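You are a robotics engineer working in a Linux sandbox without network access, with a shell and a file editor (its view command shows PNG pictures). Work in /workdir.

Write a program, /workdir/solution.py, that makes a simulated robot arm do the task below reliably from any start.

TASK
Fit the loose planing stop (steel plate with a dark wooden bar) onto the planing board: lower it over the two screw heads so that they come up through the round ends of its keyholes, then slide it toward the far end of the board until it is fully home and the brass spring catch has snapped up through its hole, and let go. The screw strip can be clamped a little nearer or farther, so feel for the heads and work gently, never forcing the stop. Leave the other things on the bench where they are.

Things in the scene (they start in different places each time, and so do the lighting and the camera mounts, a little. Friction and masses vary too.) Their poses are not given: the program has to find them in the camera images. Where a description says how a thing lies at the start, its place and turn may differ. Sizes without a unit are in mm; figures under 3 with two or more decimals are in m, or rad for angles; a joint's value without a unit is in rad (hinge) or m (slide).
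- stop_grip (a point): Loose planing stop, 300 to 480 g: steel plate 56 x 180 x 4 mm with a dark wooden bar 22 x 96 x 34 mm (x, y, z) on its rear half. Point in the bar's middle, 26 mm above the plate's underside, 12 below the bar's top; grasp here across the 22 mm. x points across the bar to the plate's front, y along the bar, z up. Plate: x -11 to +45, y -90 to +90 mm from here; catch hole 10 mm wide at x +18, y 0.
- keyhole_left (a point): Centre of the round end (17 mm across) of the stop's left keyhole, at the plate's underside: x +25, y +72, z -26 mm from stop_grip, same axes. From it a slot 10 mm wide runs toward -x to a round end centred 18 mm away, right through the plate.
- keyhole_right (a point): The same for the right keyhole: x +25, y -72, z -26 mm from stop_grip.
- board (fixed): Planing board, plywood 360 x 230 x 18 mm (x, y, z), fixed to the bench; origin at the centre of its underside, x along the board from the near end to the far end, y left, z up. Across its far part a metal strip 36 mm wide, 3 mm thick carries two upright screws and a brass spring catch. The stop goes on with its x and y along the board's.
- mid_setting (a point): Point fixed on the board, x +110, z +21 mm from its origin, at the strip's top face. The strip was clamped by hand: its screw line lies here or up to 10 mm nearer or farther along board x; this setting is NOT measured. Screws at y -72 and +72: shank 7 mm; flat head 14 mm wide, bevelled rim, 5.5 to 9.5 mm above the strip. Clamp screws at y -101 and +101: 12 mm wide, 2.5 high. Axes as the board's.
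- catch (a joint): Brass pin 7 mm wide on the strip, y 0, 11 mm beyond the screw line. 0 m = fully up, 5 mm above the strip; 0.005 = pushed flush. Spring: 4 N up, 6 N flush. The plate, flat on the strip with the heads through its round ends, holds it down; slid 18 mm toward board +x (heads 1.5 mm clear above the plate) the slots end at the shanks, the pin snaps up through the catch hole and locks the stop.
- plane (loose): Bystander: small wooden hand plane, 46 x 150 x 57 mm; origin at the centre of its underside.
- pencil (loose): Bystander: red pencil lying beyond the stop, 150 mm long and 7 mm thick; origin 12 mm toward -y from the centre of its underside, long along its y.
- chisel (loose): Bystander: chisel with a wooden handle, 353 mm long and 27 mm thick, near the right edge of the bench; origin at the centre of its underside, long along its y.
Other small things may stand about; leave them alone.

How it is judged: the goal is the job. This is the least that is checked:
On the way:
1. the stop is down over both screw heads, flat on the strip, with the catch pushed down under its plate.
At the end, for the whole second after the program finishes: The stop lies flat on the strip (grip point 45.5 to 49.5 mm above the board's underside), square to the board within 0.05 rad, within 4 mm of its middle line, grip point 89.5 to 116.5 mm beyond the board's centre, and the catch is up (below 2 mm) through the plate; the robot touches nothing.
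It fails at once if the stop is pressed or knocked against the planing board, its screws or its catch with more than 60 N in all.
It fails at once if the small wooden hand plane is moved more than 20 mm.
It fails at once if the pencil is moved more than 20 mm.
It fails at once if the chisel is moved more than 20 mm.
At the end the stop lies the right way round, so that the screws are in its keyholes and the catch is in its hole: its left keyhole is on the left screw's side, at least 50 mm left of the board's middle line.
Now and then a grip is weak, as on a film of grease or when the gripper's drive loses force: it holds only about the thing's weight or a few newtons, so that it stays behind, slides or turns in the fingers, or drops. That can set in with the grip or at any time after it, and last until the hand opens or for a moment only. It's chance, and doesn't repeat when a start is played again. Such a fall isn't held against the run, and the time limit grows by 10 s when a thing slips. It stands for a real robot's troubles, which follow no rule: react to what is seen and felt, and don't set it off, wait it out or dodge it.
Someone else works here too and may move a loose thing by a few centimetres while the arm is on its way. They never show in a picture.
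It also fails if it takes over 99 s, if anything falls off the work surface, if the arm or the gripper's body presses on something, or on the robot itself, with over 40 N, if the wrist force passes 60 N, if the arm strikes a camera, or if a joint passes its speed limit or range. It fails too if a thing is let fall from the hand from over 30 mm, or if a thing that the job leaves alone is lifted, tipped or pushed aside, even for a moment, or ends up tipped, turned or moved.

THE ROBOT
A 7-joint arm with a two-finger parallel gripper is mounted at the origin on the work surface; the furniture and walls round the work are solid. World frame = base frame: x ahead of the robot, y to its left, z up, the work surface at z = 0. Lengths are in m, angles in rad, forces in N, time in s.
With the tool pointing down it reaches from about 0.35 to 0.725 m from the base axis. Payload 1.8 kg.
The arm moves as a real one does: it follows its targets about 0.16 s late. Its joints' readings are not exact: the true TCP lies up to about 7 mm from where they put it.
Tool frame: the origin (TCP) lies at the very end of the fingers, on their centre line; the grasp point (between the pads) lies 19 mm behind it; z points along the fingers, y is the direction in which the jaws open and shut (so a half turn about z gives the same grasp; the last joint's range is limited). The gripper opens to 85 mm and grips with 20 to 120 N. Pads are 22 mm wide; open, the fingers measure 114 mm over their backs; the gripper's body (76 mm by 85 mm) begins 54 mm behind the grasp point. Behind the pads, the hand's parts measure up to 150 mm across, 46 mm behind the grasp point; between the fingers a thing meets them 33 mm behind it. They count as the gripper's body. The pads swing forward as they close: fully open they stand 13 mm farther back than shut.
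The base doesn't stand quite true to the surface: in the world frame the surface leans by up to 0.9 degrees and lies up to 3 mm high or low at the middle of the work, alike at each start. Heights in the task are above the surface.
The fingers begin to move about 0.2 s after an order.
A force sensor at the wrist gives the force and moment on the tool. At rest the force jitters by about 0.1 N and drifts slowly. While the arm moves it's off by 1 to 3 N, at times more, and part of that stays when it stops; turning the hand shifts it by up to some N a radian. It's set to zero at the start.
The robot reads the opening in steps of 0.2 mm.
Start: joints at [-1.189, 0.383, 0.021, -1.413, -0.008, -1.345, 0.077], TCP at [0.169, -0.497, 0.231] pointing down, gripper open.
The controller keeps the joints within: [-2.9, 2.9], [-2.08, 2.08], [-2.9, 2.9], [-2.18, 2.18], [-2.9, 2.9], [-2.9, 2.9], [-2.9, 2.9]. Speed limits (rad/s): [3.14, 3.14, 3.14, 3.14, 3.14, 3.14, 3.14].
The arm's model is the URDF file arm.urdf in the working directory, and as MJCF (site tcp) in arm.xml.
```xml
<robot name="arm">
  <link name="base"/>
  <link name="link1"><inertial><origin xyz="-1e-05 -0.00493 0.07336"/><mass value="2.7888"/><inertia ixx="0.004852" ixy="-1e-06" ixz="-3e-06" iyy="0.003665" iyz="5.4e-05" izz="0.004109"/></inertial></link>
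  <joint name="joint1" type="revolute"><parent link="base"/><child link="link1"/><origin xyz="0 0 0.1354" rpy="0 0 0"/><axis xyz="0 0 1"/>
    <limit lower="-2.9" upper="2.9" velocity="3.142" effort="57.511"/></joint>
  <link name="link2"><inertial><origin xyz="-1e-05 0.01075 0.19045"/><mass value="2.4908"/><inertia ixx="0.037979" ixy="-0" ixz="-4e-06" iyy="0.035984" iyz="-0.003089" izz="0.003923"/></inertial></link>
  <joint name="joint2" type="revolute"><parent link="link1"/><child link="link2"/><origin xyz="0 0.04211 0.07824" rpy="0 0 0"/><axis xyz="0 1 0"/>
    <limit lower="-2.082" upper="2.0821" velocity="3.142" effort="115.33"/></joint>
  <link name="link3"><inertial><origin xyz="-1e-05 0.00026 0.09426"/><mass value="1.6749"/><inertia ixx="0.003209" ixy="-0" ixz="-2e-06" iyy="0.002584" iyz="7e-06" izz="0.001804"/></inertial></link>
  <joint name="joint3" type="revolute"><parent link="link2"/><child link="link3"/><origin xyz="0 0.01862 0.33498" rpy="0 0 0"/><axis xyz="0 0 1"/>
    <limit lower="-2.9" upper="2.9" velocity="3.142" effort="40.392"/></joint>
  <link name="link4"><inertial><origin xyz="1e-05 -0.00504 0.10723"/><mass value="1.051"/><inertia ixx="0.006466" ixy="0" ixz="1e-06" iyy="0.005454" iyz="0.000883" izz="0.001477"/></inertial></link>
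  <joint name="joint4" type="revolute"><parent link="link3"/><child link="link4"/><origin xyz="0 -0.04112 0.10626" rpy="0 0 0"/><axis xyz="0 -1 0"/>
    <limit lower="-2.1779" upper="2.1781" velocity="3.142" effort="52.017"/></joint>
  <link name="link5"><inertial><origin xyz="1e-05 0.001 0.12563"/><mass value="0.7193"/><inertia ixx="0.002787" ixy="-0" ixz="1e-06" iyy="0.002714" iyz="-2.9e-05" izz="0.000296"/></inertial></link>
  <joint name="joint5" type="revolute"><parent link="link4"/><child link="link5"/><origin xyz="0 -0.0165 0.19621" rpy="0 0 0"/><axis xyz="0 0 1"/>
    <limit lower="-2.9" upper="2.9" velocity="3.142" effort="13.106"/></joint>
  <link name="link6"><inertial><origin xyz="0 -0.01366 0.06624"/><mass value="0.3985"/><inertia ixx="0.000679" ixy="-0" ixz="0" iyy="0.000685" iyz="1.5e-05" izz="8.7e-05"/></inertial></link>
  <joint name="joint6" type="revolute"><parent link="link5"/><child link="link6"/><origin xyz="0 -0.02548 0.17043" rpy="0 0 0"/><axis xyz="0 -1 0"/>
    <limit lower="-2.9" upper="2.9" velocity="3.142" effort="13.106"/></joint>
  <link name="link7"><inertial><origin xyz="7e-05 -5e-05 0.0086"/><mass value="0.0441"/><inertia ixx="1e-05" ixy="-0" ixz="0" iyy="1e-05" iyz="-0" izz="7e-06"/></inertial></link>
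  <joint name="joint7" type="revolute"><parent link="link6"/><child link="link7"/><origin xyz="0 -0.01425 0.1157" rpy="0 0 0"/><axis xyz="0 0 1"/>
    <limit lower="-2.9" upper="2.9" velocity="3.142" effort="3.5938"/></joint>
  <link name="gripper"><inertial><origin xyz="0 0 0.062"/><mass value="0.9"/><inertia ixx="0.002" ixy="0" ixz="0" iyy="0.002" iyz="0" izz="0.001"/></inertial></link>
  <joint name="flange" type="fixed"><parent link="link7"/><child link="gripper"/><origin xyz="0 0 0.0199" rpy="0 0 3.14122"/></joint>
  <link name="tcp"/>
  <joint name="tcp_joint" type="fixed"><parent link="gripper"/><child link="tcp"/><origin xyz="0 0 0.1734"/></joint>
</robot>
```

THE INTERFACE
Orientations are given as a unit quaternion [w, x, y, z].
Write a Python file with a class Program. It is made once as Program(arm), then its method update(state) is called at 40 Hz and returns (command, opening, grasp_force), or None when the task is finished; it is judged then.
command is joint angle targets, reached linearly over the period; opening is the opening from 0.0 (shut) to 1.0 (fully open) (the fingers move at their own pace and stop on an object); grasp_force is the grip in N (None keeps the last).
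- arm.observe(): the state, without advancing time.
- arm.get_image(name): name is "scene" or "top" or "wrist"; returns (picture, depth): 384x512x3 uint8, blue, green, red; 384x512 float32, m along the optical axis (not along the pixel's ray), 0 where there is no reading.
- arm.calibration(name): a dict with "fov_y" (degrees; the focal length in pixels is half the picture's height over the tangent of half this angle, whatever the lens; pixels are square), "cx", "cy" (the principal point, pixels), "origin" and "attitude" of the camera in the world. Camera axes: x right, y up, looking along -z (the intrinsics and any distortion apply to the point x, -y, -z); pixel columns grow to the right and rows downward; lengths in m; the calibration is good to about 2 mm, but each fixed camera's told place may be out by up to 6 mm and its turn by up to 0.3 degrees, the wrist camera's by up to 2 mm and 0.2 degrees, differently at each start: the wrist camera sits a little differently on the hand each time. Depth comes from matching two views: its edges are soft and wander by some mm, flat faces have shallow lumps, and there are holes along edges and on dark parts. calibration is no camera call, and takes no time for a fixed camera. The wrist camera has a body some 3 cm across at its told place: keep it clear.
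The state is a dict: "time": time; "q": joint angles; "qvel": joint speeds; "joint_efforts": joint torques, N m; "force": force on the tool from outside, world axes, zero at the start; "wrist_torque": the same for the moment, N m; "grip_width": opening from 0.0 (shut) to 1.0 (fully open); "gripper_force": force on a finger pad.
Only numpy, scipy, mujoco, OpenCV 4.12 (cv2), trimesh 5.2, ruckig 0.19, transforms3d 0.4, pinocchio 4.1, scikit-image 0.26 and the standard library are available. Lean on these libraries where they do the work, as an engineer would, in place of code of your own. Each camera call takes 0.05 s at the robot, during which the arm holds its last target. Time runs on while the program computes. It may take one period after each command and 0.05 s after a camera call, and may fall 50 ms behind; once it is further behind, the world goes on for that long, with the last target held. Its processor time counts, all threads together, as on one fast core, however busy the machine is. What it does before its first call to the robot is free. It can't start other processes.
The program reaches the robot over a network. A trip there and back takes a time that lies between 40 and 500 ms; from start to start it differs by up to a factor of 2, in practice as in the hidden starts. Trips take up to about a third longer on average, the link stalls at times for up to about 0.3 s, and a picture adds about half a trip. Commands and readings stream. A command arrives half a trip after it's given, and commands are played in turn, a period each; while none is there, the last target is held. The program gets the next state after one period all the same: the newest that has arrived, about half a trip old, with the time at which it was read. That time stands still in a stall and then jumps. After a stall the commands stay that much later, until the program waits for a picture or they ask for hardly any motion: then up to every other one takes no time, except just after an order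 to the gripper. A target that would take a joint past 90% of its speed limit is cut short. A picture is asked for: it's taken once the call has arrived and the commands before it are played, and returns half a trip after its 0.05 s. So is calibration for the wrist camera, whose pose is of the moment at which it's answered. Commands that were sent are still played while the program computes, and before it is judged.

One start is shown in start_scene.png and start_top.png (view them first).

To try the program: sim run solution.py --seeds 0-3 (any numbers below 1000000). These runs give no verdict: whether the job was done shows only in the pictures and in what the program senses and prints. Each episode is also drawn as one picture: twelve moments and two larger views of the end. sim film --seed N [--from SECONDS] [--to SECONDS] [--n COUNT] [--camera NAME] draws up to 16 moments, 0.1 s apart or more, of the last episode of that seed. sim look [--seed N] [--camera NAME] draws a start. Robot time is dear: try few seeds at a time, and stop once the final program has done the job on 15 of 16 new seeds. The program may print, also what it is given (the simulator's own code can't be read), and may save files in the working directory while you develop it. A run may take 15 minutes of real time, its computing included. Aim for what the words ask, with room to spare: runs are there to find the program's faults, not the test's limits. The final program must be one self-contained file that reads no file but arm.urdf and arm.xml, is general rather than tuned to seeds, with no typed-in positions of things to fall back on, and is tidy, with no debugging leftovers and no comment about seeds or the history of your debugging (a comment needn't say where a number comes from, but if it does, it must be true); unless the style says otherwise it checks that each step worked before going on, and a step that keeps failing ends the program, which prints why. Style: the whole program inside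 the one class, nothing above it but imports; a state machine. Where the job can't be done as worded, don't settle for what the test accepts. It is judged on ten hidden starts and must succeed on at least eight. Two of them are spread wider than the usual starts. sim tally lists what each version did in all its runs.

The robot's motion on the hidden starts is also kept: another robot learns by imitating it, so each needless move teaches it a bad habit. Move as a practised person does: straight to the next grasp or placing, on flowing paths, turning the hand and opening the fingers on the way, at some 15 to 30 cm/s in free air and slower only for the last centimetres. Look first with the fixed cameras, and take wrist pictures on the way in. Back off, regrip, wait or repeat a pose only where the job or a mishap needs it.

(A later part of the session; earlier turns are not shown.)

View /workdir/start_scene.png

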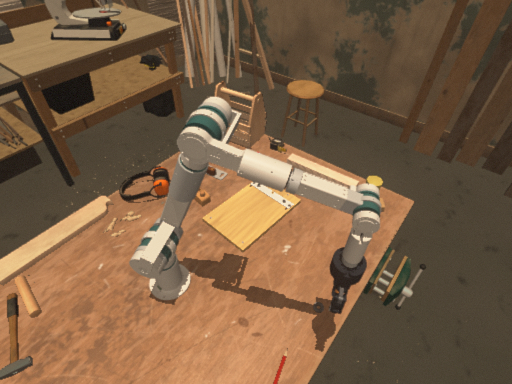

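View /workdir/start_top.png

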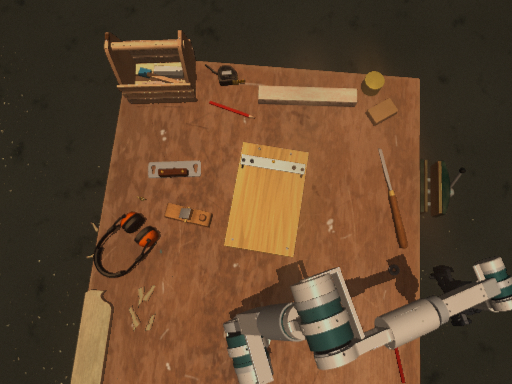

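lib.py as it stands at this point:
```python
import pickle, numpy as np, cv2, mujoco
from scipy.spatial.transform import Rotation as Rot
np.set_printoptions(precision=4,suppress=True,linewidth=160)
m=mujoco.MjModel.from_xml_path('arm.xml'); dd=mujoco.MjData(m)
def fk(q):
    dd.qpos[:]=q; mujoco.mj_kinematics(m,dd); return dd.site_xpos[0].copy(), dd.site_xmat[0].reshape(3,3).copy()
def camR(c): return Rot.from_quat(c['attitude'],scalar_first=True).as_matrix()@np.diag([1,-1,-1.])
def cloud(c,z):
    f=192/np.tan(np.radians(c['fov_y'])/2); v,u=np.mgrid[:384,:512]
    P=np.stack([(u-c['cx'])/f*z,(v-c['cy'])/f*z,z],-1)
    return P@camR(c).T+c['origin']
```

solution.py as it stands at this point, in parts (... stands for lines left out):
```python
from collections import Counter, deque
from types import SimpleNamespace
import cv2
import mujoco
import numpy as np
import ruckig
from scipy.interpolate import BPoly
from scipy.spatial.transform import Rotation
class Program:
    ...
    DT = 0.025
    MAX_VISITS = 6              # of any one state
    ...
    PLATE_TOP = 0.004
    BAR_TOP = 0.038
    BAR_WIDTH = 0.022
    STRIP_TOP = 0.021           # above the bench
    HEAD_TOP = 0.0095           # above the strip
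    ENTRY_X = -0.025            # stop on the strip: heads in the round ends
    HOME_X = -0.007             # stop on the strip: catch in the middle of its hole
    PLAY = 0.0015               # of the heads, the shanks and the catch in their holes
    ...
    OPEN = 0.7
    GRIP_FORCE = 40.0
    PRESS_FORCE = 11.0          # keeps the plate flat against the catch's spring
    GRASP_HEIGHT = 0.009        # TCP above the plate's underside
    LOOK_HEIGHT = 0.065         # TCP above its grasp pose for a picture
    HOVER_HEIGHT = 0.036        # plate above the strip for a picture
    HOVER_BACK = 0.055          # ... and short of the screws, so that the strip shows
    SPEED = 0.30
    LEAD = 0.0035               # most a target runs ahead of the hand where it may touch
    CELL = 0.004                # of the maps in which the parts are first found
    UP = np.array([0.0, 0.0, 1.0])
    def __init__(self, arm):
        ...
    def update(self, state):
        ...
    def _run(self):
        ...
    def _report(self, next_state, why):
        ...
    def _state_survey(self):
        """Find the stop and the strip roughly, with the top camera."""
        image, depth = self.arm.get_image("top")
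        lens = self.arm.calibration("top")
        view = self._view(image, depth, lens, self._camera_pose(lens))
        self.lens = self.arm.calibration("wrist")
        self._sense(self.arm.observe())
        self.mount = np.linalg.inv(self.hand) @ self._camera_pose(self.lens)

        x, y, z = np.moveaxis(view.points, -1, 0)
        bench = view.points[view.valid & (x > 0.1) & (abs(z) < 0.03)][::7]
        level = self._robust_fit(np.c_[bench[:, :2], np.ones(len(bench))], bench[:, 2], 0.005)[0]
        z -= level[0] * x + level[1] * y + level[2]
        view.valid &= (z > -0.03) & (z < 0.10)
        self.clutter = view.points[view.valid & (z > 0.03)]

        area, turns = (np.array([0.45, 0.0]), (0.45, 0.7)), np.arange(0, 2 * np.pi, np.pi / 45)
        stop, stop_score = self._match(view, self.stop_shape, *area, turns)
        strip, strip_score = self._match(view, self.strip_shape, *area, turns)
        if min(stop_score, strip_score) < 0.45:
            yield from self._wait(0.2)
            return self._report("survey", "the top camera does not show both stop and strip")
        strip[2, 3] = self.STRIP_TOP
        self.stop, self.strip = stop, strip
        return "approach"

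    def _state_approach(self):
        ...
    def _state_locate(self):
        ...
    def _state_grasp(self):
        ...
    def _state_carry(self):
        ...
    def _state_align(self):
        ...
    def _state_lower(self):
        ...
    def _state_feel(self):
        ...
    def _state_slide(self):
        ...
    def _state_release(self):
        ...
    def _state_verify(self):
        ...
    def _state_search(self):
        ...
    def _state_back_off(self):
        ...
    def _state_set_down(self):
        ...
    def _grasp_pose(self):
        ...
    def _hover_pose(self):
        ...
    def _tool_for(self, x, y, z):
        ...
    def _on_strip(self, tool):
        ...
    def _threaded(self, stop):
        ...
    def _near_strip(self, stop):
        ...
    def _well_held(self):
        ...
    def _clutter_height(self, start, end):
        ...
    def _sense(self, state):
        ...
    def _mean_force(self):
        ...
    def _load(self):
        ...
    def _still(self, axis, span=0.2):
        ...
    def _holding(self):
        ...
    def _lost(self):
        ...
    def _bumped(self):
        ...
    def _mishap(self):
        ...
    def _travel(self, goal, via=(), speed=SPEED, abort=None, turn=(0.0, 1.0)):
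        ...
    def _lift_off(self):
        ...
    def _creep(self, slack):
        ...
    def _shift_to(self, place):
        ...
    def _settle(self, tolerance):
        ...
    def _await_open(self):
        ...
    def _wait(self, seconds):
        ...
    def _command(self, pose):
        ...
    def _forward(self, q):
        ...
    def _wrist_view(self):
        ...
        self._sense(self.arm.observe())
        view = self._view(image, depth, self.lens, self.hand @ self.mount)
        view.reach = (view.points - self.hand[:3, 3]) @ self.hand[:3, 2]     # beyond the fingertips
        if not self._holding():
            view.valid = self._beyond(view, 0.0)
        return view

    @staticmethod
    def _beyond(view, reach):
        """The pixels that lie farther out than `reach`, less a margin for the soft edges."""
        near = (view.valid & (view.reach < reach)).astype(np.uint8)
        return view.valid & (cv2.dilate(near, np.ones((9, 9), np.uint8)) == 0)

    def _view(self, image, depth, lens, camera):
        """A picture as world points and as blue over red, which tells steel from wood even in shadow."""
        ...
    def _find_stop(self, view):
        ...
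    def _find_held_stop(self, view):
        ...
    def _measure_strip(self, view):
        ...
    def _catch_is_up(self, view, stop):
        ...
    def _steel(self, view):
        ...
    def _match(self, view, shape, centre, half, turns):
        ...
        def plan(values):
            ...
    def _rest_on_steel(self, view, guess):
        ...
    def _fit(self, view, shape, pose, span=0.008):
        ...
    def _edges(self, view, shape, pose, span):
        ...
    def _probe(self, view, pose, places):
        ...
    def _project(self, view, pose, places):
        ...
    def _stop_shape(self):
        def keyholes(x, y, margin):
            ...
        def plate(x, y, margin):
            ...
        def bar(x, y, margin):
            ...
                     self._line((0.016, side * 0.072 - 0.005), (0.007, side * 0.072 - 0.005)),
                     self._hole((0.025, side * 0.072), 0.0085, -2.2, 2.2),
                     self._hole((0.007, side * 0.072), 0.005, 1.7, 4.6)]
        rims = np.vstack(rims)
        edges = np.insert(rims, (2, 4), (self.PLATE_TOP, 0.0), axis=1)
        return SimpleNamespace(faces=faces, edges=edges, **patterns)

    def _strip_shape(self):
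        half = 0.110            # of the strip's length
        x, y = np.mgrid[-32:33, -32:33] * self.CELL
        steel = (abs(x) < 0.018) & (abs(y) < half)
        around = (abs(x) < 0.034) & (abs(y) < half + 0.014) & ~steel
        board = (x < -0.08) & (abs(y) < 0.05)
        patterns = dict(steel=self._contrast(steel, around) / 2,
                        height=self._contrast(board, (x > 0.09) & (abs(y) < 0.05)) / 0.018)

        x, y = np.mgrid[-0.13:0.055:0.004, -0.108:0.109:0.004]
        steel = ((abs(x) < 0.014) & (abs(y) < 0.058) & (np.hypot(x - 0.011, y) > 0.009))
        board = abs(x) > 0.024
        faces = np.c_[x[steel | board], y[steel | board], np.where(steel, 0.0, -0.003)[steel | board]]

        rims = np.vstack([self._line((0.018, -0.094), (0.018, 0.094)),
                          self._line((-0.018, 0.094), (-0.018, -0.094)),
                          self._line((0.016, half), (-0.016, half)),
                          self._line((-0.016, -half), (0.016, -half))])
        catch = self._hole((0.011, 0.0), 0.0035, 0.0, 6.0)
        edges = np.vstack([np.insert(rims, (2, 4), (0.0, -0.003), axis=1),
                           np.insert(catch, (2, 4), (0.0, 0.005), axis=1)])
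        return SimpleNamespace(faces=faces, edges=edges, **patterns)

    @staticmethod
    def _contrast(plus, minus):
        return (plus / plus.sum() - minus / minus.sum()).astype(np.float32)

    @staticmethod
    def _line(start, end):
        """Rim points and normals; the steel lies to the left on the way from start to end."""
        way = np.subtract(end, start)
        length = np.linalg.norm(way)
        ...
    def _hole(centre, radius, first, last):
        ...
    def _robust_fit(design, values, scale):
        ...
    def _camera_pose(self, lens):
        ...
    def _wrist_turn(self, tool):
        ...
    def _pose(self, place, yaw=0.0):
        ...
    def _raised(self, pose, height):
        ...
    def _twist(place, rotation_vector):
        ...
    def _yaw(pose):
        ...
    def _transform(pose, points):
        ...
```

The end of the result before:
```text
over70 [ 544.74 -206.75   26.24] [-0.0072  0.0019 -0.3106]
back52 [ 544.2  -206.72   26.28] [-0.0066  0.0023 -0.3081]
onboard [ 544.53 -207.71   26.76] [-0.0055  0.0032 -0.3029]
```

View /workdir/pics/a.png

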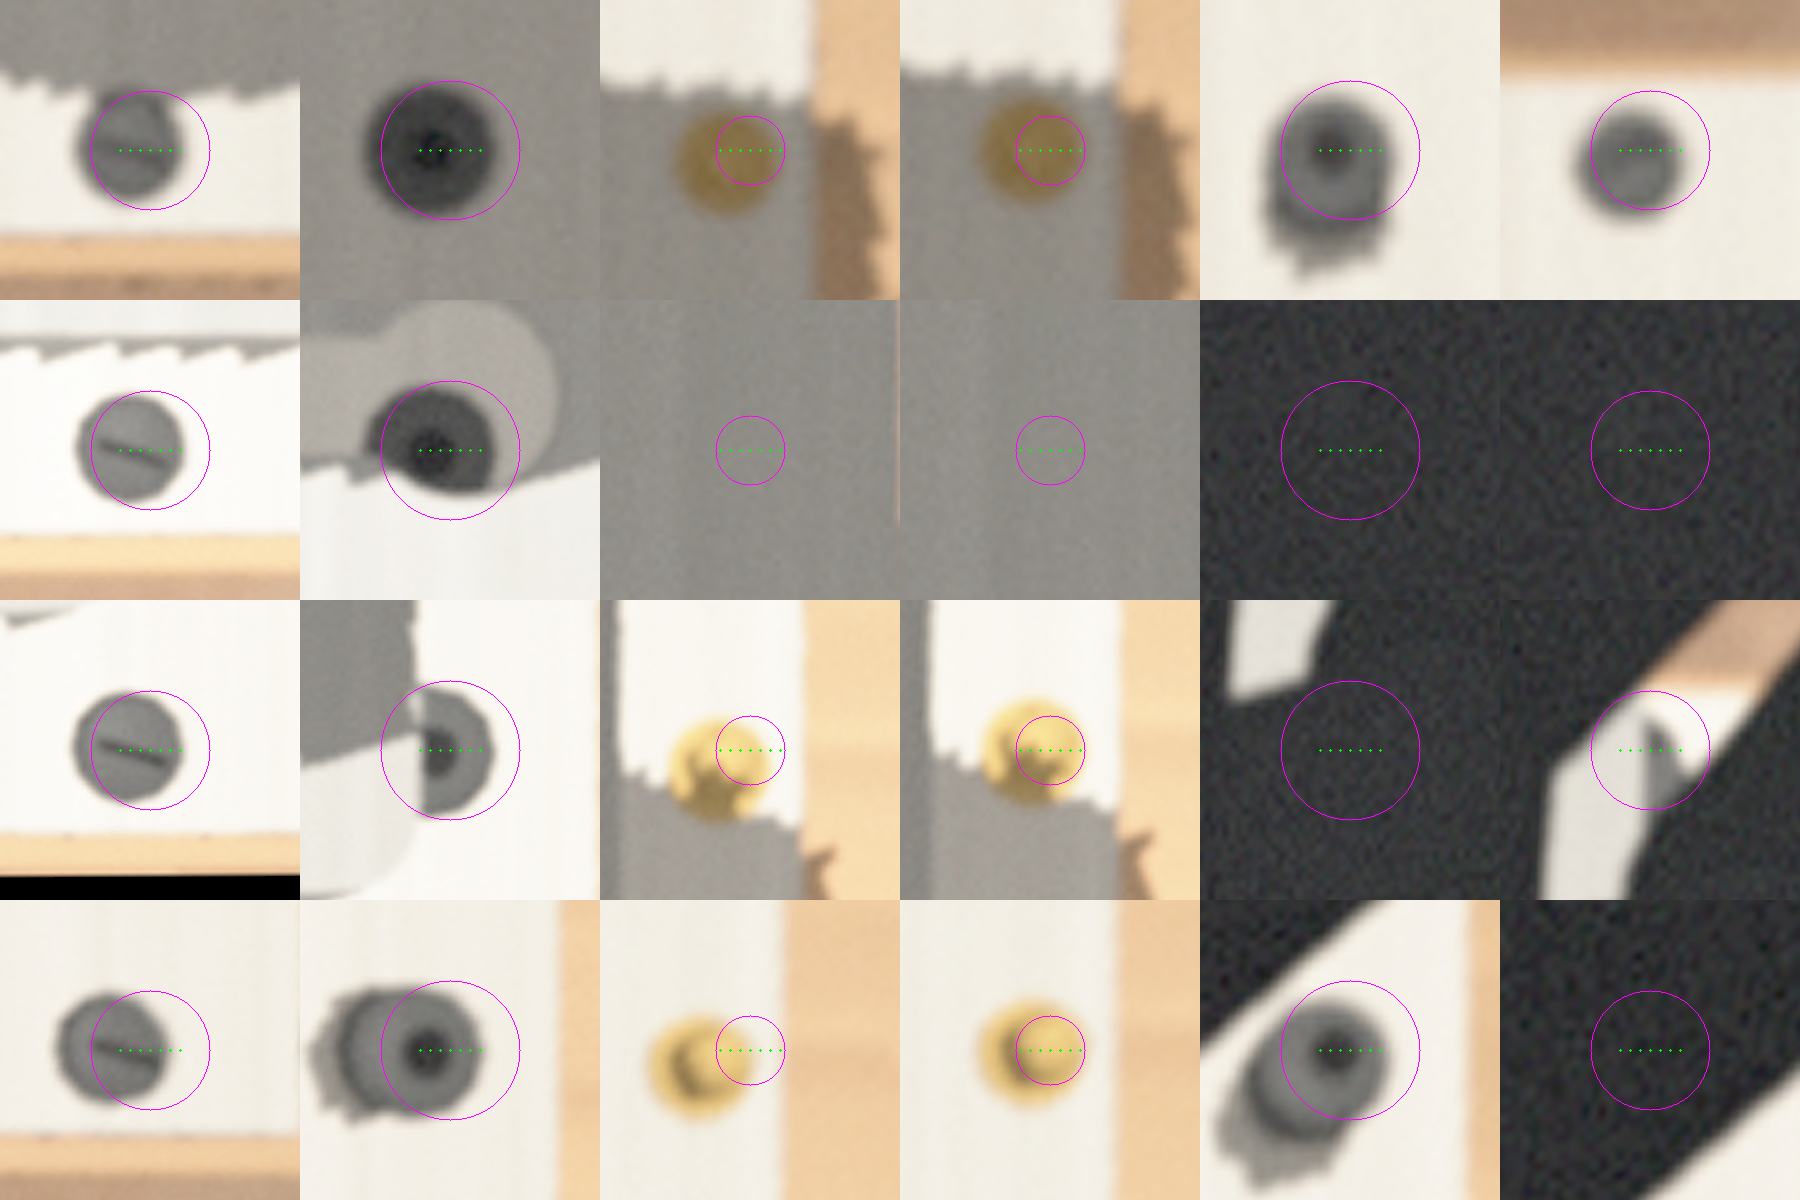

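```bash
cd /workdir; python - <<'E'
s=open('solution.py').read()
a=s.index('    def _strip_shape'); b=s.index('    @staticmethod\n    def _contrast')
s=s[:a]+'''    def _strip_shape(self):
        near, far, half = -0.016, 0.020, 0.110      # the screw line is off the strip's middle

        def strip(x, y, margin):
            return (x > near - margin) & (x < far + margin) & (abs(y) < half + margin)

        x, y = np.mgrid[-32:33, -32:33] * self.CELL
        steel = strip(x, y, 0.001)
        board, beyond = (x < -0.08) & (abs(y) < 0.05), (x > 0.09) & (abs(y) < 0.05)
        patterns = dict(steel=self._contrast(steel, strip(x, y, 0.015) & ~steel) / 2,
                        height=self._contrast(board, beyond) / 0.018)

        x, y = np.mgrid[-0.13:0.055:0.004, -0.108:0.109:0.004]
        steel = strip(x, y, -0.004) & (abs(y) < 0.058) & (np.hypot(x - 0.011, y) > 0.009)
        level = steel | ~strip(x, y, 0.006)
        faces = np.c_[x[level], y[level], np.where(steel, 0.0, -0.003)[level]]

        rims = np.vstack([self._line((far, -0.094), (far, 0.094)),
                          self._line((near, 0.094), (near, -0.094)),
                          self._line((far - 0.002, half), (near + 0.002, half)),
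                          self._line((near + 0.002, -half), (far - 0.002, -half))])
        collar = self._hole((0.011, 0.0), 0.0052, 0.0, 6.0)     # the brass round the catch
        edges = np.vstack([np.insert(rims, (2, 4), (0.0, -0.003), axis=1),
                           np.insert(collar, (2, 4), (0.0, 0.0), axis=1)])
        return SimpleNamespace(faces=faces, edges=edges, **patterns)

'''+s[b:]
s=s.replace("area, turns = (np.array([0.45, 0.0]), (0.45, 0.7)), np.arange(0, 2 * np.pi, np.pi / 45)","area, turns = (np.array([0.5, 0.0]), (0.3, 0.56)), np.arange(0, 2 * np.pi, np.pi / 36)")
open('solution.py','w').write(s)
E
cat > wrap.txt <<'E'


import pickle, os, time as _t
Base = Program
class Program(Base):
    def __init__(s, arm):
        s.log=[]; s.pics=[]; s.name=''
        super().__init__(arm)
        for n in [a[7:] for a in dir(Base) if a.startswith('_state_')]:
            def mk(n, f):
                def g():
                    s.name=n; t=s.state['time']
                    r = yield from f()
                    x=''
                    if s.held is not None and n in('align','lower','slide','feel'): x=f"on {(s._on_strip(s.hand)*1e3).round(1)} load {s._load().round(1)}"
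                    if n=='align' and s.held is not None: x+=f" held {(np.linalg.inv(s.held)[:3,3]*1e3).round(1)}"
                    if n=='verify':
                        T=np.linalg.inv(s.strip)@s.stop; x=f"{(T[:3,3]*1e3).round(1)} yaw {s._yaw(T):.3f}"
                    print(f"   [{n} {t:.1f}-{s.state['time']:.1f}] {x}")
                    return r
                return g
            setattr(s,'_state_'+n,mk(n,getattr(s,'_state_'+n)))
    def _view(s,image,depth,lens,camera):
        s.pics.append(dict(name=s.name,im=image,z=depth,lens=lens,camera=camera,q=s.state['q'],w=s.state['grip_width'],held=s.held,strip=s.strip,stop=s.stop,mount=s.mount))
        return super()._view(image,depth,lens,camera)
    def update(s,st):
        r=super().update(st)
        h=s.held is not None
        s.log.append(dict(name=s.name,st=st,target=s.target.copy(),hand=s.hand.copy(),q=s.q.copy(),on=s._on_strip(s.hand) if h else None,cmd=s._on_strip(s.target) if h else None,load=s._load() if h else None))
        if r is None:
            k='%d_%d'%(s.strip[0,3]*1e3,s.strip[1,3]*1e3); print('saved',k)
            pickle.dump((s.pics,s.log),open(f'data/r{k}.pkl','wb'))
        return r
E
cat solution.py wrap.txt > dbg.py; sim run dbg.py --seeds 0-1
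```

```text
seed 0: ran (27.44 s, 0.32 s of it while the program computed)
  peaks (forces smoothed over 0.04 s; joint_speed as a share of its limit): {'wrist_N': 10.7, 'joint_speed': 0.21}
  printed:
       [survey 0.0-0.5] 
       [approach 0.5-4.7] 
       [locate 4.7-5.1] 
       [grasp 5.1-6.7] 
       [carry 6.7-9.3] 
       [align 9.3-11.5] on [-25.4  -0.3  13.4] load [0. 0. 0.] held [ 1.9 -0.2  8.9]
       [lower 11.5-14.1] on [-24.5   0.   -0.4] load [-2.5  0.7 11.8]
       [slide 14.1-24.1] on [-6.1 -0.1 -2.2] load [-3.6  0.7 11.4]
       [release 24.1-25.6] 
    26.0 s: the stop is home and the catch is up -> done
       [verify 25.6-26.0] [-5.7  0.1  0.1] yaw -0.004
    saved 542_-206
seed 1: ran (67.98 s, 0.42 s of it while the program computed)
  peaks (forces smoothed over 0.04 s; joint_speed as a share of its limit): {'wrist_N': 24.35, 'joint_speed': 0.34}
  printed:
       [survey 0.0-0.6] 
       [approach 0.6-4.9] 
       [locate 4.9-5.3] 
       [grasp 5.3-7.0] 
    8.2 s: the stop slipped out of the fingers -> search
       [carry 7.0-8.2] 
       [search 8.2-10.2] 
       [grasp 10.2-12.4] 
       [carry 12.4-14.6] 
       [align 14.6-16.9] on [-25.6   0.4  12.9] load [0. 0. 0.] held [ 0.9 -1.   9.3]
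       [lower 16.9-19.6] on [-24.2  -0.1  -0.1] load [-1.6  1.1 10.8]
       [slide 19.6-29.6] on [-19.9  -1.5   0.3] load [-5.1  2.2 11.7]
       [release 29.6-31.3] 
    31.7 s: the stop is not locked -> grasp
       [verify 31.3-31.7] [-19.7  -1.8  -0.1] yaw 0.002
       [grasp 31.7-33.4] 
       [lower 33.4-40.1] on [-18.3  -2.5  -6.7] load [-1.6  0.6  8.5]
       [slide 40.1-50.1] on [-17.8  -2.8  -6.9] load [-7.1  2.7 13.4]
       [release 50.1-51.8] 
    52.2 s: the stop is not locked -> grasp
       [verify 51.8-52.2] [-12.8  -0.3   0.5] yaw 0.018
       [grasp 52.2-53.8] 
       [lower 53.8-54.4] on [-12.3  -0.2   0.8] load [-2.4  0.9  8.9]
       [slide 54.4-64.4] on [-6.3 -0.2  1.2] load [-4.3  1.8 11.5]
       [release 64.4-66.0] 
    66.5 s: the stop is home and the catch is up -> done
       [verify 66.0-66.5] [-7.4 -0.   0.5] yaw 0.017
    saved 575_-107
seed 0 drawn, picture: /workdir/pics/film_6_0.png
seed 1 drawn, picture: /workdir/pics/film_6_1.png
2 run
```

View /workdir/pics/film_6_1.png

```bash
cd /workdir; cat > lg.py <<'E'
from lib import *
import sys
np.set_printoptions(precision=2)
pics,log=pickle.load(open(f'data/r{sys.argv[1]}.pkl','rb')); t0,t1,k=map(float,sys.argv[2:5])
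for i,l in enumerate(log):
    s=l['st']
    if t0<=s['time']<=t1 and i%k==0:
        print(l['name'],f"{s['time']:.2f}",*( (l['cmd']*1e3,l['on']*1e3,l['load'].round(1)) if l['on'] is not None else (l['target'][:3,3]*1e3,l['hand'][:3,3]*1e3,s['force'])),s['wrist_torque'],f"{s['grip_width']*85:.1f} {s['gripper_force']:.1f}")
E
python lg.py 542_-206 10 19 8; echo; python lg.py 575_-107 6.5 8.3 4;echo;  python lg.py 575_-107 17 42 12
```

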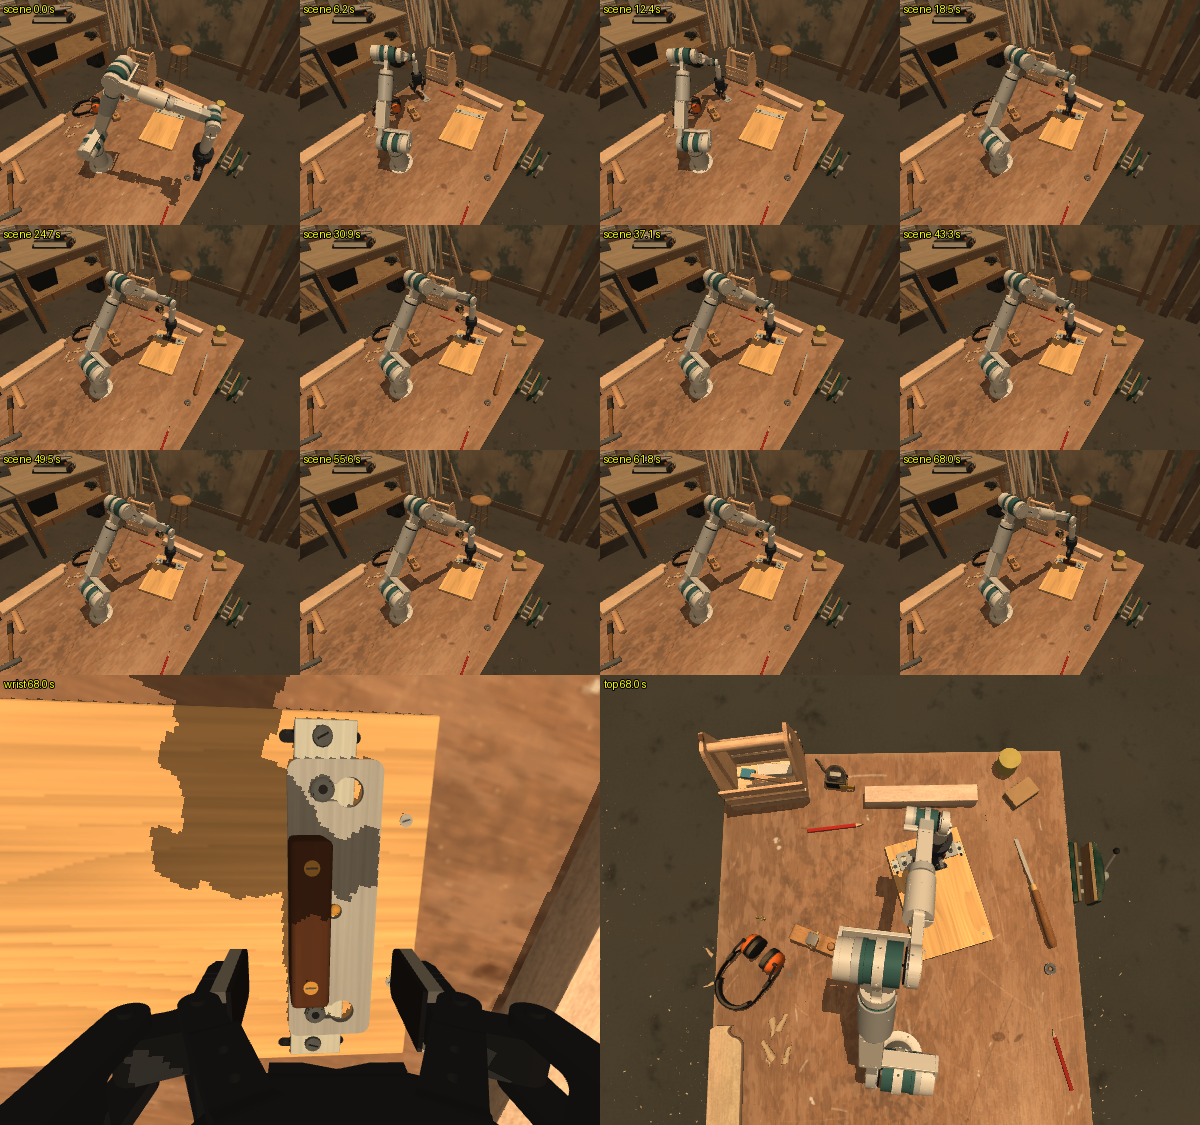

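```text
align 10.25 [-82.2   -6.5   30.47] [-82.38  -6.41  30.47] [-0.   0.   0.1] [-0.02 -0.01 -0.  ] 21.2 44.2
align 10.44 [-72.52  -5.42  30.49] [-82.34  -6.47  30.45] [0.1 0.1 0.2] [-0.02 -0.01 -0.  ] 21.2 44.2
align 10.64 [-49.26  -2.8   30.32] [-81.35  -6.39  30.36] [-0.  -0.1  0. ] [ 0.01  0.05 -0.  ] 21.2 44.2
align 10.84 [-26.7   -0.26  25.44] [-69.06  -5.17  30.53] [-0.6 -1.  -0.1] [-0.    0.03  0.01] 21.2 44.2
align 11.04 [-25.    -0.    12.87] [-46.9   -2.32  29.98] [ 0.6 -0.1  0.1] [-0.02 -0.02 -0.  ] 21.2 44.2
align 11.23 [-25.    0.   12.5] [-27.19  -0.32  23.08] [0.7 0.5 0.4] [-0.07 -0.19 -0.  ] 21.2 44.2
align 11.44 [-25.    0.   12.5] [-26.3    0.02  13.76] [ 0.4 -0.3 -1. ] [-0.02 -0.06 -0.01] 21.2 44.2
lower 11.65 [-25.    0.   10.3] [-25.01   0.02  12.93] [-0.6  0.5  1.2] [-0.   -0.04 -0.  ] 21.2 44.2
lower 11.83 [-25.     0.     9.44] [-24.48  -0.05  12.65] [-0.5  0.2  1.1] [-0.03 -0.02  0.01] 21.2 44.2
lower 12.04 [-25.     0.     8.49] [-22.95   0.04  11.53] [-0.2  0.2  0.8] [-0.03 -0.02 -0.  ] 21.2 44.2
lower 12.24 [-25.     0.     7.16] [-24.07   0.05   9.89] [-0.4  0.4  0.9] [-0.01 -0.02 -0.  ] 21.2 44.2
lower 12.45 [-25.     0.     5.74] [-24.68  -0.03   8.52] [-0.7  0.6  1.1] [-0.03 -0.03  0.  ] 21.2 44.2
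lower 12.64 [-25.     0.     4.34] [-24.91   0.13   7.08] [-0.5  0.8  1.2] [ 0.01 -0.02  0.  ] 21.2 44.1
lower 12.84 [-25.    0.    2.9] [-24.97   0.09   5.71] [-0.5  0.6  1.2] [ 0.01 -0.03  0.01] 21.2 44.2
lower 13.05 [-25.     0.     1.56] [-24.91   0.05   4.53] [-0.4  0.4  2.4] [ 0.07  0.01 -0.  ] 21.2 44.4
lower 13.24 [-25.     0.     0.72] [-24.52   0.22   3.7 ] [-1.6  0.7  5.4] [0.05 0.06 0.01] 21.2 44.7
lower 13.45 [-25.     0.    -0.64] [-24.49   0.21   2.11] [-1.5  0.7  5.8] [ 0.04 -0.02 -0.  ] 21.2 44.8
lower 13.64 [-25.     0.    -1.72] [-24.51  -0.05   0.99] [-1.3  0.5  5.9] [ 0.01 -0.07 -0.  ] 21.2 44.9
lower 13.84 [-25.     0.    -2.05] [-24.57   0.07  -0.34] [-0.9  0.6  7.2] [ 0.01 -0.11  0.02] 21.2 45.3
slide 14.05 [-24.65   0.04  -2.32] [-24.54   0.04  -0.42] [-2.5  0.7 11.8] [0.12 0.14 0.  ] 21.2 45.8
slide 14.25 [-21.85   0.04  -2.28] [-24.29  -0.06  -0.51] [-2.8  0.8 13.5] [ 0.12  0.16 -0.  ] 21.2 46.0
slide 14.44 [-19.18   0.04  -2.22] [-24.16  -0.15  -0.87] [-2.9  0.8 14.3] [0.1  0.14 0.01] 21.2 46.7
slide 14.65 [-18.09   0.04  -2.15] [-23.42  -0.31  -1.94] [-3.2  0.4 14.4] [0.1  0.26 0.  ] 21.2 48.5
slide 14.83 [-16.19   0.04  -2.08] [-21.25  -0.47  -1.96] [-3.   0.5 14.3] [0.09 0.26 0.  ] 21.2 48.6
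slide 15.04 [-14.58   0.04  -2.02] [-19.87  -0.53  -1.96] [-3.1  0.4 14. ] [ 0.1   0.28 -0.  ] 21.2 48.6
slide 15.24 [-12.97   0.04  -1.96] [-18.12  -0.6   -1.95] [-2.9  0.6 13.9] [ 0.09  0.29 -0.  ] 21.2 48.5
slide 15.43 [-11.35   0.04  -1.91] [-16.64  -0.69  -1.95] [-2.8  0.2 13.8] [ 0.11  0.29 -0.01] 21.2 48.6
slide 15.64 [-9.78  0.04 -1.85] [-15.    -0.76  -1.96] [-2.4  0.4 13.6] [ 0.12  0.31 -0.01] 21.2 48.5
slide 15.84 [-8.23  0.04 -1.8 ] [-13.48  -0.83  -1.95] [-2.8  0.7 13.3] [0.11 0.31 0.01] 21.2 48.5
slide 16.03 [-6.71  0.04 -1.76] [-12.02  -0.92  -1.96] [-2.8  0.6 13.4] [ 0.1   0.34 -0.  ] 21.2 48.5
slide 16.24 [-4.12  0.04 -1.74] [-9.   -0.94 -1.99] [ 0.   0.3 11. ] [-0.02 -0.03  0.01] 21.2 48.3
slide 16.40 [-3.17  0.04 -1.72] [-8.98 -0.92 -2.03] [-2.1  0.3 12.5] [ 0.11  0.39 -0.  ] 21.2 48.6
slide 16.64 [-2.63  0.04 -1.68] [-7.16 -0.9  -2.06] [-3.4  0.7 13.5] [0.16 0.51 0.01] 21.2 48.8
slide 16.85 [-2.52  0.04 -1.63] [-6.81 -0.75 -2.14] [-4.9  0.7 14. ] [0.25 0.64 0.  ] 21.2 49.0
slide 17.05 [-2.5   0.04 -1.56] [-6.62 -0.6  -2.2 ] [-5.4  0.6 14.5] [0.27 0.69 0.01] 21.2 49.1
slide 17.23 [-2.5   0.04 -1.49] [-6.29 -0.29 -2.26] [-4.9  0.8 13.9] [ 0.25  0.59 -0.01] 21.2 49.0
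slide 17.43 [-2.5   0.04 -1.45] [-6.13 -0.12 -2.24] [-4.6  0.5 13.2] [ 0.24  0.58 -0.  ] 21.2 49.0
slide 17.65 [-2.5   0.04 -1.4 ] [-6.11 -0.12 -2.23] [-4.6  0.5 13. ] [ 0.23  0.58 -0.02] 21.2 49.0
slide 17.84 [-2.5   0.04 -1.36] [-6.12 -0.13 -2.25] [-4.7  0.5 13.2] [ 0.24  0.57 -0.01] 21.2 49.0
slide 18.05 [-2.5   0.04 -1.31] [-6.13 -0.12 -2.25] [-4.6  0.5 13.1] [0.23 0.53 0.  ] 21.2 49.0
slide 18.24 [-2.5   0.04 -1.27] [-6.12 -0.12 -2.24] [-4.4  0.5 13. ] [0.22 0.54 0.01] 21.2 49.0
slide 18.44 [-2.5   0.04 -1.23] [-6.12 -0.11 -2.25] [-4.3  0.5 13.1] [0.21 0.54 0.01] 21.2 49.0
slide 18.63 [-2.5   0.04 -1.19] [-6.12 -0.12 -2.25] [-4.3  0.5 13.1] [ 0.21  0.49 -0.  ] 21.2 49.0
slide 18.85 [-2.5   0.04 -1.15] [-6.12 -0.12 -2.25] [-4.1  0.5 12.9] [0.2  0.49 0.  ] 21.2 49.0

grasp 6.58 [509.15 341.09  13.36] [508.88 342.11  16.21] [-2.06  4.9   0.06] [ 0.   -0.    0.07] 59.6 0.0
grasp 6.68 [509.15 341.09  13.36] [508.99 341.87  14.39] [-2.19  4.77 -0.06] [ 0.04 -0.    0.07] 59.6 0.0
grasp 6.78 [509.15 341.09  13.36] [509.13 341.6   13.85] [-2.05  5.02 -0.07] [ 0.03 -0.01  0.08] 56.0 0.0
grasp 6.88 [509.15 341.09  13.36] [509.23 341.38  13.66] [-1.76  5.27 -0.01] [ 0.03 -0.01  0.06] 41.4 0.0
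grasp 6.97 [509.15 341.09  13.36] [510.28 341.18  13.72] [-2.02  4.94  0.3 ] [-0.02 -0.07  0.07] 27.6 0.0
carry 7.08 [ 52.36 438.46 -16.35] [ 54.35 437.62 -15.88] [-0.2  0.1  2.7] [ 0.   -0.07  0.08] 21.2 43.9
carry 7.18 [ 52.35 438.46 -13.06] [ 54.36 437.57 -15.86] [-0.8 -0.2  4.2] [-0.04 -0.13  0.08] 21.2 43.9
carry 7.28 [ 52.23 438.05  -3.45] [ 54.24 437.64 -15.99] [ 0.2 -0.2  3.3] [ 0.19 -0.21  0.07] 21.2 44.0
carry 7.38 [ 50.42 432.21  11.69] [ 53.9  437.51 -16.02] [0.4 0.3 3. ] [ 0.16 -0.25  0.07] 21.2 44.0
carry 7.47 [ 44.35 412.54  22.54] [ 53.14 437.3  -16.05] [0.7 0.2 2.9] [ 0.18 -0.3   0.08] 21.2 44.0
carry 7.58 [ 36.06 385.73  27.88] [ 50.65 436.66 -16.04] [0.3 0.1 1.7] [ 0.08 -0.43  0.1 ] 21.2 43.9
carry 7.67 [ 27.26 357.21  30.77] [ 46.3  437.24 -14.37] [-0.3 -0.6 -3.1] [ 0.03 -0.01  0.08] 21.2 42.2
carry 7.78 [ 18.42 328.6   32.5 ] [ 44.19 436.21   0.41] [-1.9 -0.6 -2.9] [0.07 0.04 0.08] 20.8 39.2
carry 7.88 [  9.58 299.99  33.62] [ 44.1  429.03  14.9 ] [-2.4  3.8 -1.1] [0.25 0.21 0.06] 16.6 0.0
carry 7.98 [  2.15 275.93  34.29] [ 41.52 398.9   25.57] [-0.8  0.6  1.4] [ 0.06 -0.06  0.08] 0.6 0.0
carry 8.08 [ -1.18 265.14  34.52] [ 33.44 371.35  30.1 ] [-1.6  1.6  0.4] [ 0.03 -0.    0.06] 0.0 0.0
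carry 8.18 [ -1.49 264.14  34.54] [ 24.86 344.14  32.81] [-0.7  0.1 -0.5] [0.07 0.02 0.07] 0.0 0.0
search 8.28 [ -1.49 264.14  35.21] [ 16.54 314.84  34.54] [-1.6  1.1 -0.8] [ 0.01 -0.02  0.08] 0.0 0.0

lower 17.20 [-25.     0.     9.38] [-25.29  -0.45  12.61] [-0.3  0.2  0.6] [-0.    0.06  0.03] 21.2 43.4
lower 17.51 [-25.    -0.     7.96] [-24.34  -0.59  10.78] [-0.1  0.   0.5] [-0.01  0.07  0.05] 21.2 43.4
lower 17.81 [-25.    -0.     6.44] [-23.89  -0.51   9.52] [-0.2  0.4  0.6] [0.01 0.07 0.05] 21.2 43.4
lower 18.10 [-25.     0.     4.91] [-24.08   0.12   7.8 ] [-0.4  0.7  1.9] [0.07 0.16 0.04] 21.2 43.5
lower 18.41 [-25.    -0.     2.83] [-24.56   0.57   5.75] [-0.1 -0.   0.8] [0.03 0.09 0.04] 21.2 43.4
lower 18.70 [-25.   -0.    1.4] [-24.62   0.31   4.6 ] [-1.5  0.7  4.4] [0.14 0.25 0.03] 21.2 43.9
lower 19.01 [-25.     0.    -0.41] [-24.5    0.27   2.44] [-1.5  0.7  5.4] [0.15 0.19 0.04] 21.2 44.0
lower 19.31 [-25.    0.   -1.8] [-24.36  -0.08   0.9 ] [-0.6  0.1  5.7] [0.13 0.02 0.07] 21.2 44.1
lower 19.61 [-25.     0.    -2.03] [-24.25  -0.09  -0.07] [-1.5  1.  10.1] [0.22 0.17 0.08] 21.2 44.8
slide 19.91 [-20.8   -0.14  -1.99] [-23.98  -0.31  -0.1 ] [-1.8  1.6 13. ] [0.31 0.19 0.13] 21.2 45.1
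slide 20.21 [-18.09  -0.14  -1.83] [-23.57  -0.72  -0.13] [-3.2  2.5 19.4] [0.41 0.4  0.09] 21.2 45.9
slide 20.51 [-15.94  -0.14  -1.6 ] [-21.4   -1.92  -0.1 ] [-3.6  1.7 19.1] [0.35 0.71 0.08] 21.2 46.0
slide 20.81 [-14.86  -0.14  -1.32] [-20.5   -1.72  -0.1 ] [-6.3  2.4 20.8] [0.4  0.91 0.05] 21.2 46.1
slide 21.11 [-14.26  -0.14  -1.02] [-20.15  -1.64  -0.05] [-8.3  3.5 21.4] [0.4  1.12 0.05] 21.2 46.2
slide 21.41 [-14.05  -0.12  -0.71] [-20.01  -1.63   0.02] [-8.9  3.9 21.5] [0.41 1.25 0.03] 21.2 46.2
slide 21.71 [-13.99  -0.09  -0.4 ] [-19.98  -1.61   0.07] [-9.1  4.  21. ] [0.4  1.26 0.05] 21.2 46.2
slide 22.01 [-13.99  -0.06  -0.11] [-19.99  -1.6    0.08] [-8.8  3.9 19.9] [0.37 1.23 0.04] 21.2 46.1
slide 22.31 [-13.98  -0.04   0.14] [-20.    -1.59   0.09] [-8.3  3.6 18.9] [0.35 1.16 0.07] 21.2 45.9
slide 22.61 [-13.98  -0.02   0.36] [-19.98  -1.6    0.12] [-7.9  3.4 18. ] [0.3  1.1  0.07] 21.2 45.7
slide 22.92 [-13.96  -0.01   0.56] [-19.95  -1.55   0.14] [-7.5  3.3 17.2] [0.28 1.05 0.07] 21.2 45.6
slide 23.21 [-13.94  -0.01   0.73] [-19.94  -1.55   0.16] [-7.2  3.1 16.4] [0.28 1.   0.08] 21.2 45.5
slide 23.51 [-13.94  -0.     0.88] [-19.94  -1.56   0.16] [-6.9  3.1 15.7] [0.24 0.96 0.07] 21.2 45.4
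slide 23.81 [-13.93  -0.     1.  ] [-19.94  -1.55   0.17] [-6.6  3.  15. ] [0.23 0.92 0.08] 21.2 45.3
slide 24.11 [-13.93  -0.     1.11] [-19.93  -1.56   0.2 ] [-6.3  2.9 14.4] [0.21 0.9  0.08] 21.2 45.3
slide 24.41 [-13.92  -0.     1.21] [-19.92  -1.54   0.2 ] [-6.2  2.8 13.9] [0.2  0.88 0.07] 21.2 45.2
slide 24.71 [-13.92  -0.     1.29] [-19.92  -1.53   0.2 ] [-6.   2.7 13.4] [0.19 0.85 0.07] 21.2 45.1
slide 25.01 [-13.92  -0.     1.36] [-19.92  -1.55   0.21] [-5.8  2.6 13.3] [0.16 0.83 0.08] 21.2 45.1
slide 25.31 [-13.92  -0.     1.43] [-19.92  -1.52   0.21] [-5.6  2.5 12.9] [0.18 0.82 0.07] 21.2 45.1
slide 25.60 [-13.91  -0.     1.48] [-19.92  -1.52   0.22] [-5.6  2.6 12.7] [0.14 0.82 0.06] 21.2 45.0
slide 25.91 [-13.91  -0.     1.53] [-19.92  -1.53   0.23] [-5.6  2.4 12.4] [0.15 0.8  0.06] 21.2 45.0
slide 26.22 [-13.91  -0.     1.57] [-19.92  -1.53   0.23] [-5.4  2.4 12.2] [0.13 0.78 0.06] 21.2 45.0
slide 26.50 [-13.91  -0.     1.6 ] [-19.92  -1.52   0.24] [-5.4  2.4 12.1] [0.15 0.77 0.08] 21.2 44.9
slide 26.82 [-13.91  -0.     1.64] [-19.92  -1.53   0.24] [-5.3  2.4 12. ] [0.14 0.77 0.07] 21.2 44.9
slide 27.11 [-13.91  -0.     1.66] [-19.92  -1.53   0.25] [-5.3  2.3 11.9] [0.11 0.76 0.07] 21.2 44.9
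slide 27.41 [-13.91  -0.     1.69] [-19.91  -1.51   0.24] [-5.3  2.3 11.8] [0.13 0.79 0.06] 21.2 44.9
slide 27.69 [-13.91  -0.     1.71] [-19.92  -1.52   0.24] [-5.4  2.3 11.7] [0.12 0.77 0.06] 21.2 44.9
slide 28.01 [-13.91  -0.     1.73] [-19.92  -1.52   0.23] [-5.3  2.4 11.7] [0.13 0.77 0.05] 21.2 44.9
slide 28.31 [-13.9   -0.     1.75] [-19.92  -1.51   0.23] [-5.4  2.4 11.8] [0.11 0.77 0.07] 21.2 44.9
slide 28.61 [-13.9   -0.     1.77] [-19.93  -1.51   0.25] [-5.1  2.1 11.6] [0.12 0.73 0.07] 21.2 44.9
slide 28.90 [-13.9   -0.     1.79] [-19.92  -1.51   0.25] [-5.1  2.3 11.5] [0.14 0.72 0.06] 21.2 44.9
slide 29.21 [-13.9   -0.     1.81] [-19.91  -1.53   0.26] [-5.1  2.2 11.7] [0.11 0.73 0.06] 21.2 44.9
slide 29.51 [-13.9   -0.     1.83] [-19.91  -1.51   0.25] [-5.   2.3 11.6] [0.13 0.72 0.07] 21.2 44.9
release 29.81 [-17.4   -0.89   0.92] [-19.93  -1.53   0.24] [-5.1  2.3 11.6] [0.11 0.71 0.06] 21.2 44.9
release 30.11 [-19.91  -1.53   0.26] [-19.9   -1.51   0.21] [-4.8  2.2 11.2] [0.13 0.7  0.08] 21.7 15.7
release 30.41 [-20.02  -1.59  13.39] [-19.8   -3.13  -0.61] [0.  0.1 5.5] [0.04 0.   0.04] 59.4 0.0
release 30.71 [-20.41  -1.78  56.84] [-21.58  -0.94   0.21] [-0.2  0.   5.1] [0.04 0.02 0.03] 59.6 0.0
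release 31.01 [-20.48  -1.82  65.26] [-20.43  -2.02  36.63] [ 0.1 -0.8  4.4] [ 0.02 -0.01  0.04] 59.6 0.0
grasp 31.75 [-20.56  -1.81  65.25] [-20.52  -1.69  65.11] [-0.  -0.2 -0.2] [0.02 0.01 0.05] 59.6 0.0
grasp 32.06 [-25.92  -0.86  47.73] [-20.51  -1.84  65.23] [-0.2 -0.1 -0.6] [ 0.04 -0.01  0.05] 59.6 0.0
grasp 32.35 [-21.9   -0.84  12.09] [-22.11  -0.97  61.33] [-0.3 -0.2  0.3] [0.04 0.03 0.06] 59.6 0.0
grasp 32.65 [-20.54  -0.84  -0.45] [-22.11   0.43  32.09] [ 0.1 -0.4 -1.1] [0.02 0.04 0.05] 59.6 0.0
grasp 32.95 [-20.54  -0.84  -0.45] [-20.84  -2.44   5.97] [-0.2  0.2  0.1] [-0.    0.07  0.07] 59.6 0.0
grasp 33.25 [-20.54  -0.84  -0.45] [-20.36  -0.88   0.43] [-0.3 -0.2 -0.5] [0.02 0.07 0.07] 43.9 0.0
lower 33.55 [-19.67  -1.84  -1.48] [-19.06  -1.75   0.5 ] [ 0.1 -0.2  1.2] [ 0.07 -0.04  0.07] 21.2 44.7
lower 33.85 [-19.67  -1.84  -1.96] [-19.07  -1.76   0.44] [-0.8  0.4  4.5] [0.17 0.16 0.08] 21.2 45.2
lower 34.15 [-19.67  -1.84  -2.47] [-18.93  -1.99  -0.72] [-1.   0.1  5.1] [0.07 0.11 0.06] 21.2 47.2
lower 34.45 [-19.67  -1.84  -2.91] [-18.89  -2.03  -1.03] [-1.1 -0.   5.2] [0.05 0.13 0.06] 21.2 47.7
lower 34.75 [-19.67  -1.84  -3.44] [-18.84  -2.1   -1.62] [-1.1 -0.1  5.4] [0.06 0.09 0.07] 21.2 48.7
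lower 35.05 [-19.67  -1.84  -3.88] [-18.79  -2.12  -2.04] [-1.  -0.2  5.7] [0.06 0.07 0.06] 21.2 49.5
lower 35.35 [-19.67  -1.84  -4.36] [-18.73  -2.15  -2.52] [-0.9  0.1  5.6] [0.05 0.08 0.08] 21.2 50.3
lower 35.65 [-19.67  -1.84  -4.79] [-18.7   -2.2   -2.95] [-1.1  0.   5.8] [0.05 0.06 0.07] 21.2 51.1
lower 35.94 [-19.67  -1.84  -5.21] [-18.66  -2.22  -3.34] [-1.1  0.3  6. ] [0.07 0.08 0.07] 21.2 51.8
lower 36.25 [-19.67  -1.84  -5.63] [-18.61  -2.28  -3.76] [-1.1  0.1  5.9] [0.07 0.06 0.07] 21.2 52.6
lower 36.55 [-19.67  -1.84  -6.01] [-18.58  -2.28  -4.16] [-1.1  0.2  6. ] [0.05 0.06 0.05] 21.2 53.3
lower 36.85 [-19.67  -1.84  -6.38] [-18.53  -2.33  -4.51] [-0.9 -0.   6.1] [0.05 0.05 0.06] 21.2 54.0
lower 37.15 [-19.67  -1.84  -6.72] [-18.49  -2.33  -4.83] [-1.2 -0.   6.4] [0.07 0.1  0.07] 21.2 54.6
lower 37.44 [-19.67  -1.84  -7.05] [-18.47  -2.38  -5.19] [-0.8  0.2  6.3] [0.05 0.05 0.06] 21.2 55.3
lower 37.75 [-19.67  -1.84  -7.38] [-18.43  -2.41  -5.49] [-0.8 -0.   6.2] [0.04 0.06 0.06] 21.2 55.9
lower 38.04 [-19.67  -1.84  -7.69] [-18.39  -2.41  -5.78] [-0.8  0.   6.4] [0.06 0.05 0.06] 21.2 56.5
lower 38.35 [-19.67  -1.84  -7.95] [-18.37  -2.44  -6.05] [-0.7 -0.1  6.4] [0.06 0.1  0.08] 21.2 57.0
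lower 38.65 [-19.67  -1.84  -8.24] [-18.35  -2.46  -6.34] [-0.6 -0.   6.6] [0.07 0.04 0.06] 21.2 57.6
lower 38.95 [-19.67  -1.84  -8.49] [-18.3   -2.48  -6.57] [-0.8 -0.1  6.6] [0.05 0.07 0.06] 21.2 58.1
lower 39.25 [-19.67  -1.84  -8.66] [-18.3   -2.5   -6.67] [-1.   0.2  7.3] [0.09 0.15 0.06] 21.2 58.6
lower 39.54 [-19.67  -1.84  -8.71] [-18.29  -2.49  -6.71] [-1.5  0.4  8.1] [0.1  0.19 0.08] 21.2 59.2
lower 39.84 [-19.67  -1.84  -8.73] [-18.3   -2.5   -6.73] [-1.4  0.6  8.5] [0.12 0.16 0.09] 21.2 59.6
slide 40.14 [-18.27  -2.49  -8.75] [-18.28  -2.49  -6.74] [-1.6  0.6  8.5] [0.14 0.19 0.07] 21.2 59.6
slide 40.45 [-14.07  -2.49  -8.82] [-18.28  -2.5   -6.78] [-1.7  0.7  9.3] [0.18 0.21 0.07] 21.2 60.9
slide 40.75 [-12.35  -2.49  -8.73] [-18.18  -2.54  -6.96] [-5.7  2.4 17.3] [0.33 0.93 0.11] 21.2 67.0
slide 41.04 [-12.02  -2.46  -8.47] [-17.94  -2.79  -7.  ] [-9.2  4.8 21. ] [0.51 1.54 0.13] 21.2 69.3
slide 41.35 [-11.85  -2.4   -8.16] [-17.79  -2.84  -6.98] [-9.7  4.9 21.1] [0.55 1.62 0.18] 21.2 69.5
slide 41.65 [-11.79  -2.35  -7.88] [-17.79  -2.85  -6.95] [-9.8  4.9 20. ] [0.5  1.59 0.17] 21.2 69.4
slide 41.95 [-11.79  -2.29  -7.62] [-17.79  -2.84  -6.94] [-9.5  4.5 19. ] [0.48 1.53 0.16] 21.2 69.2
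```

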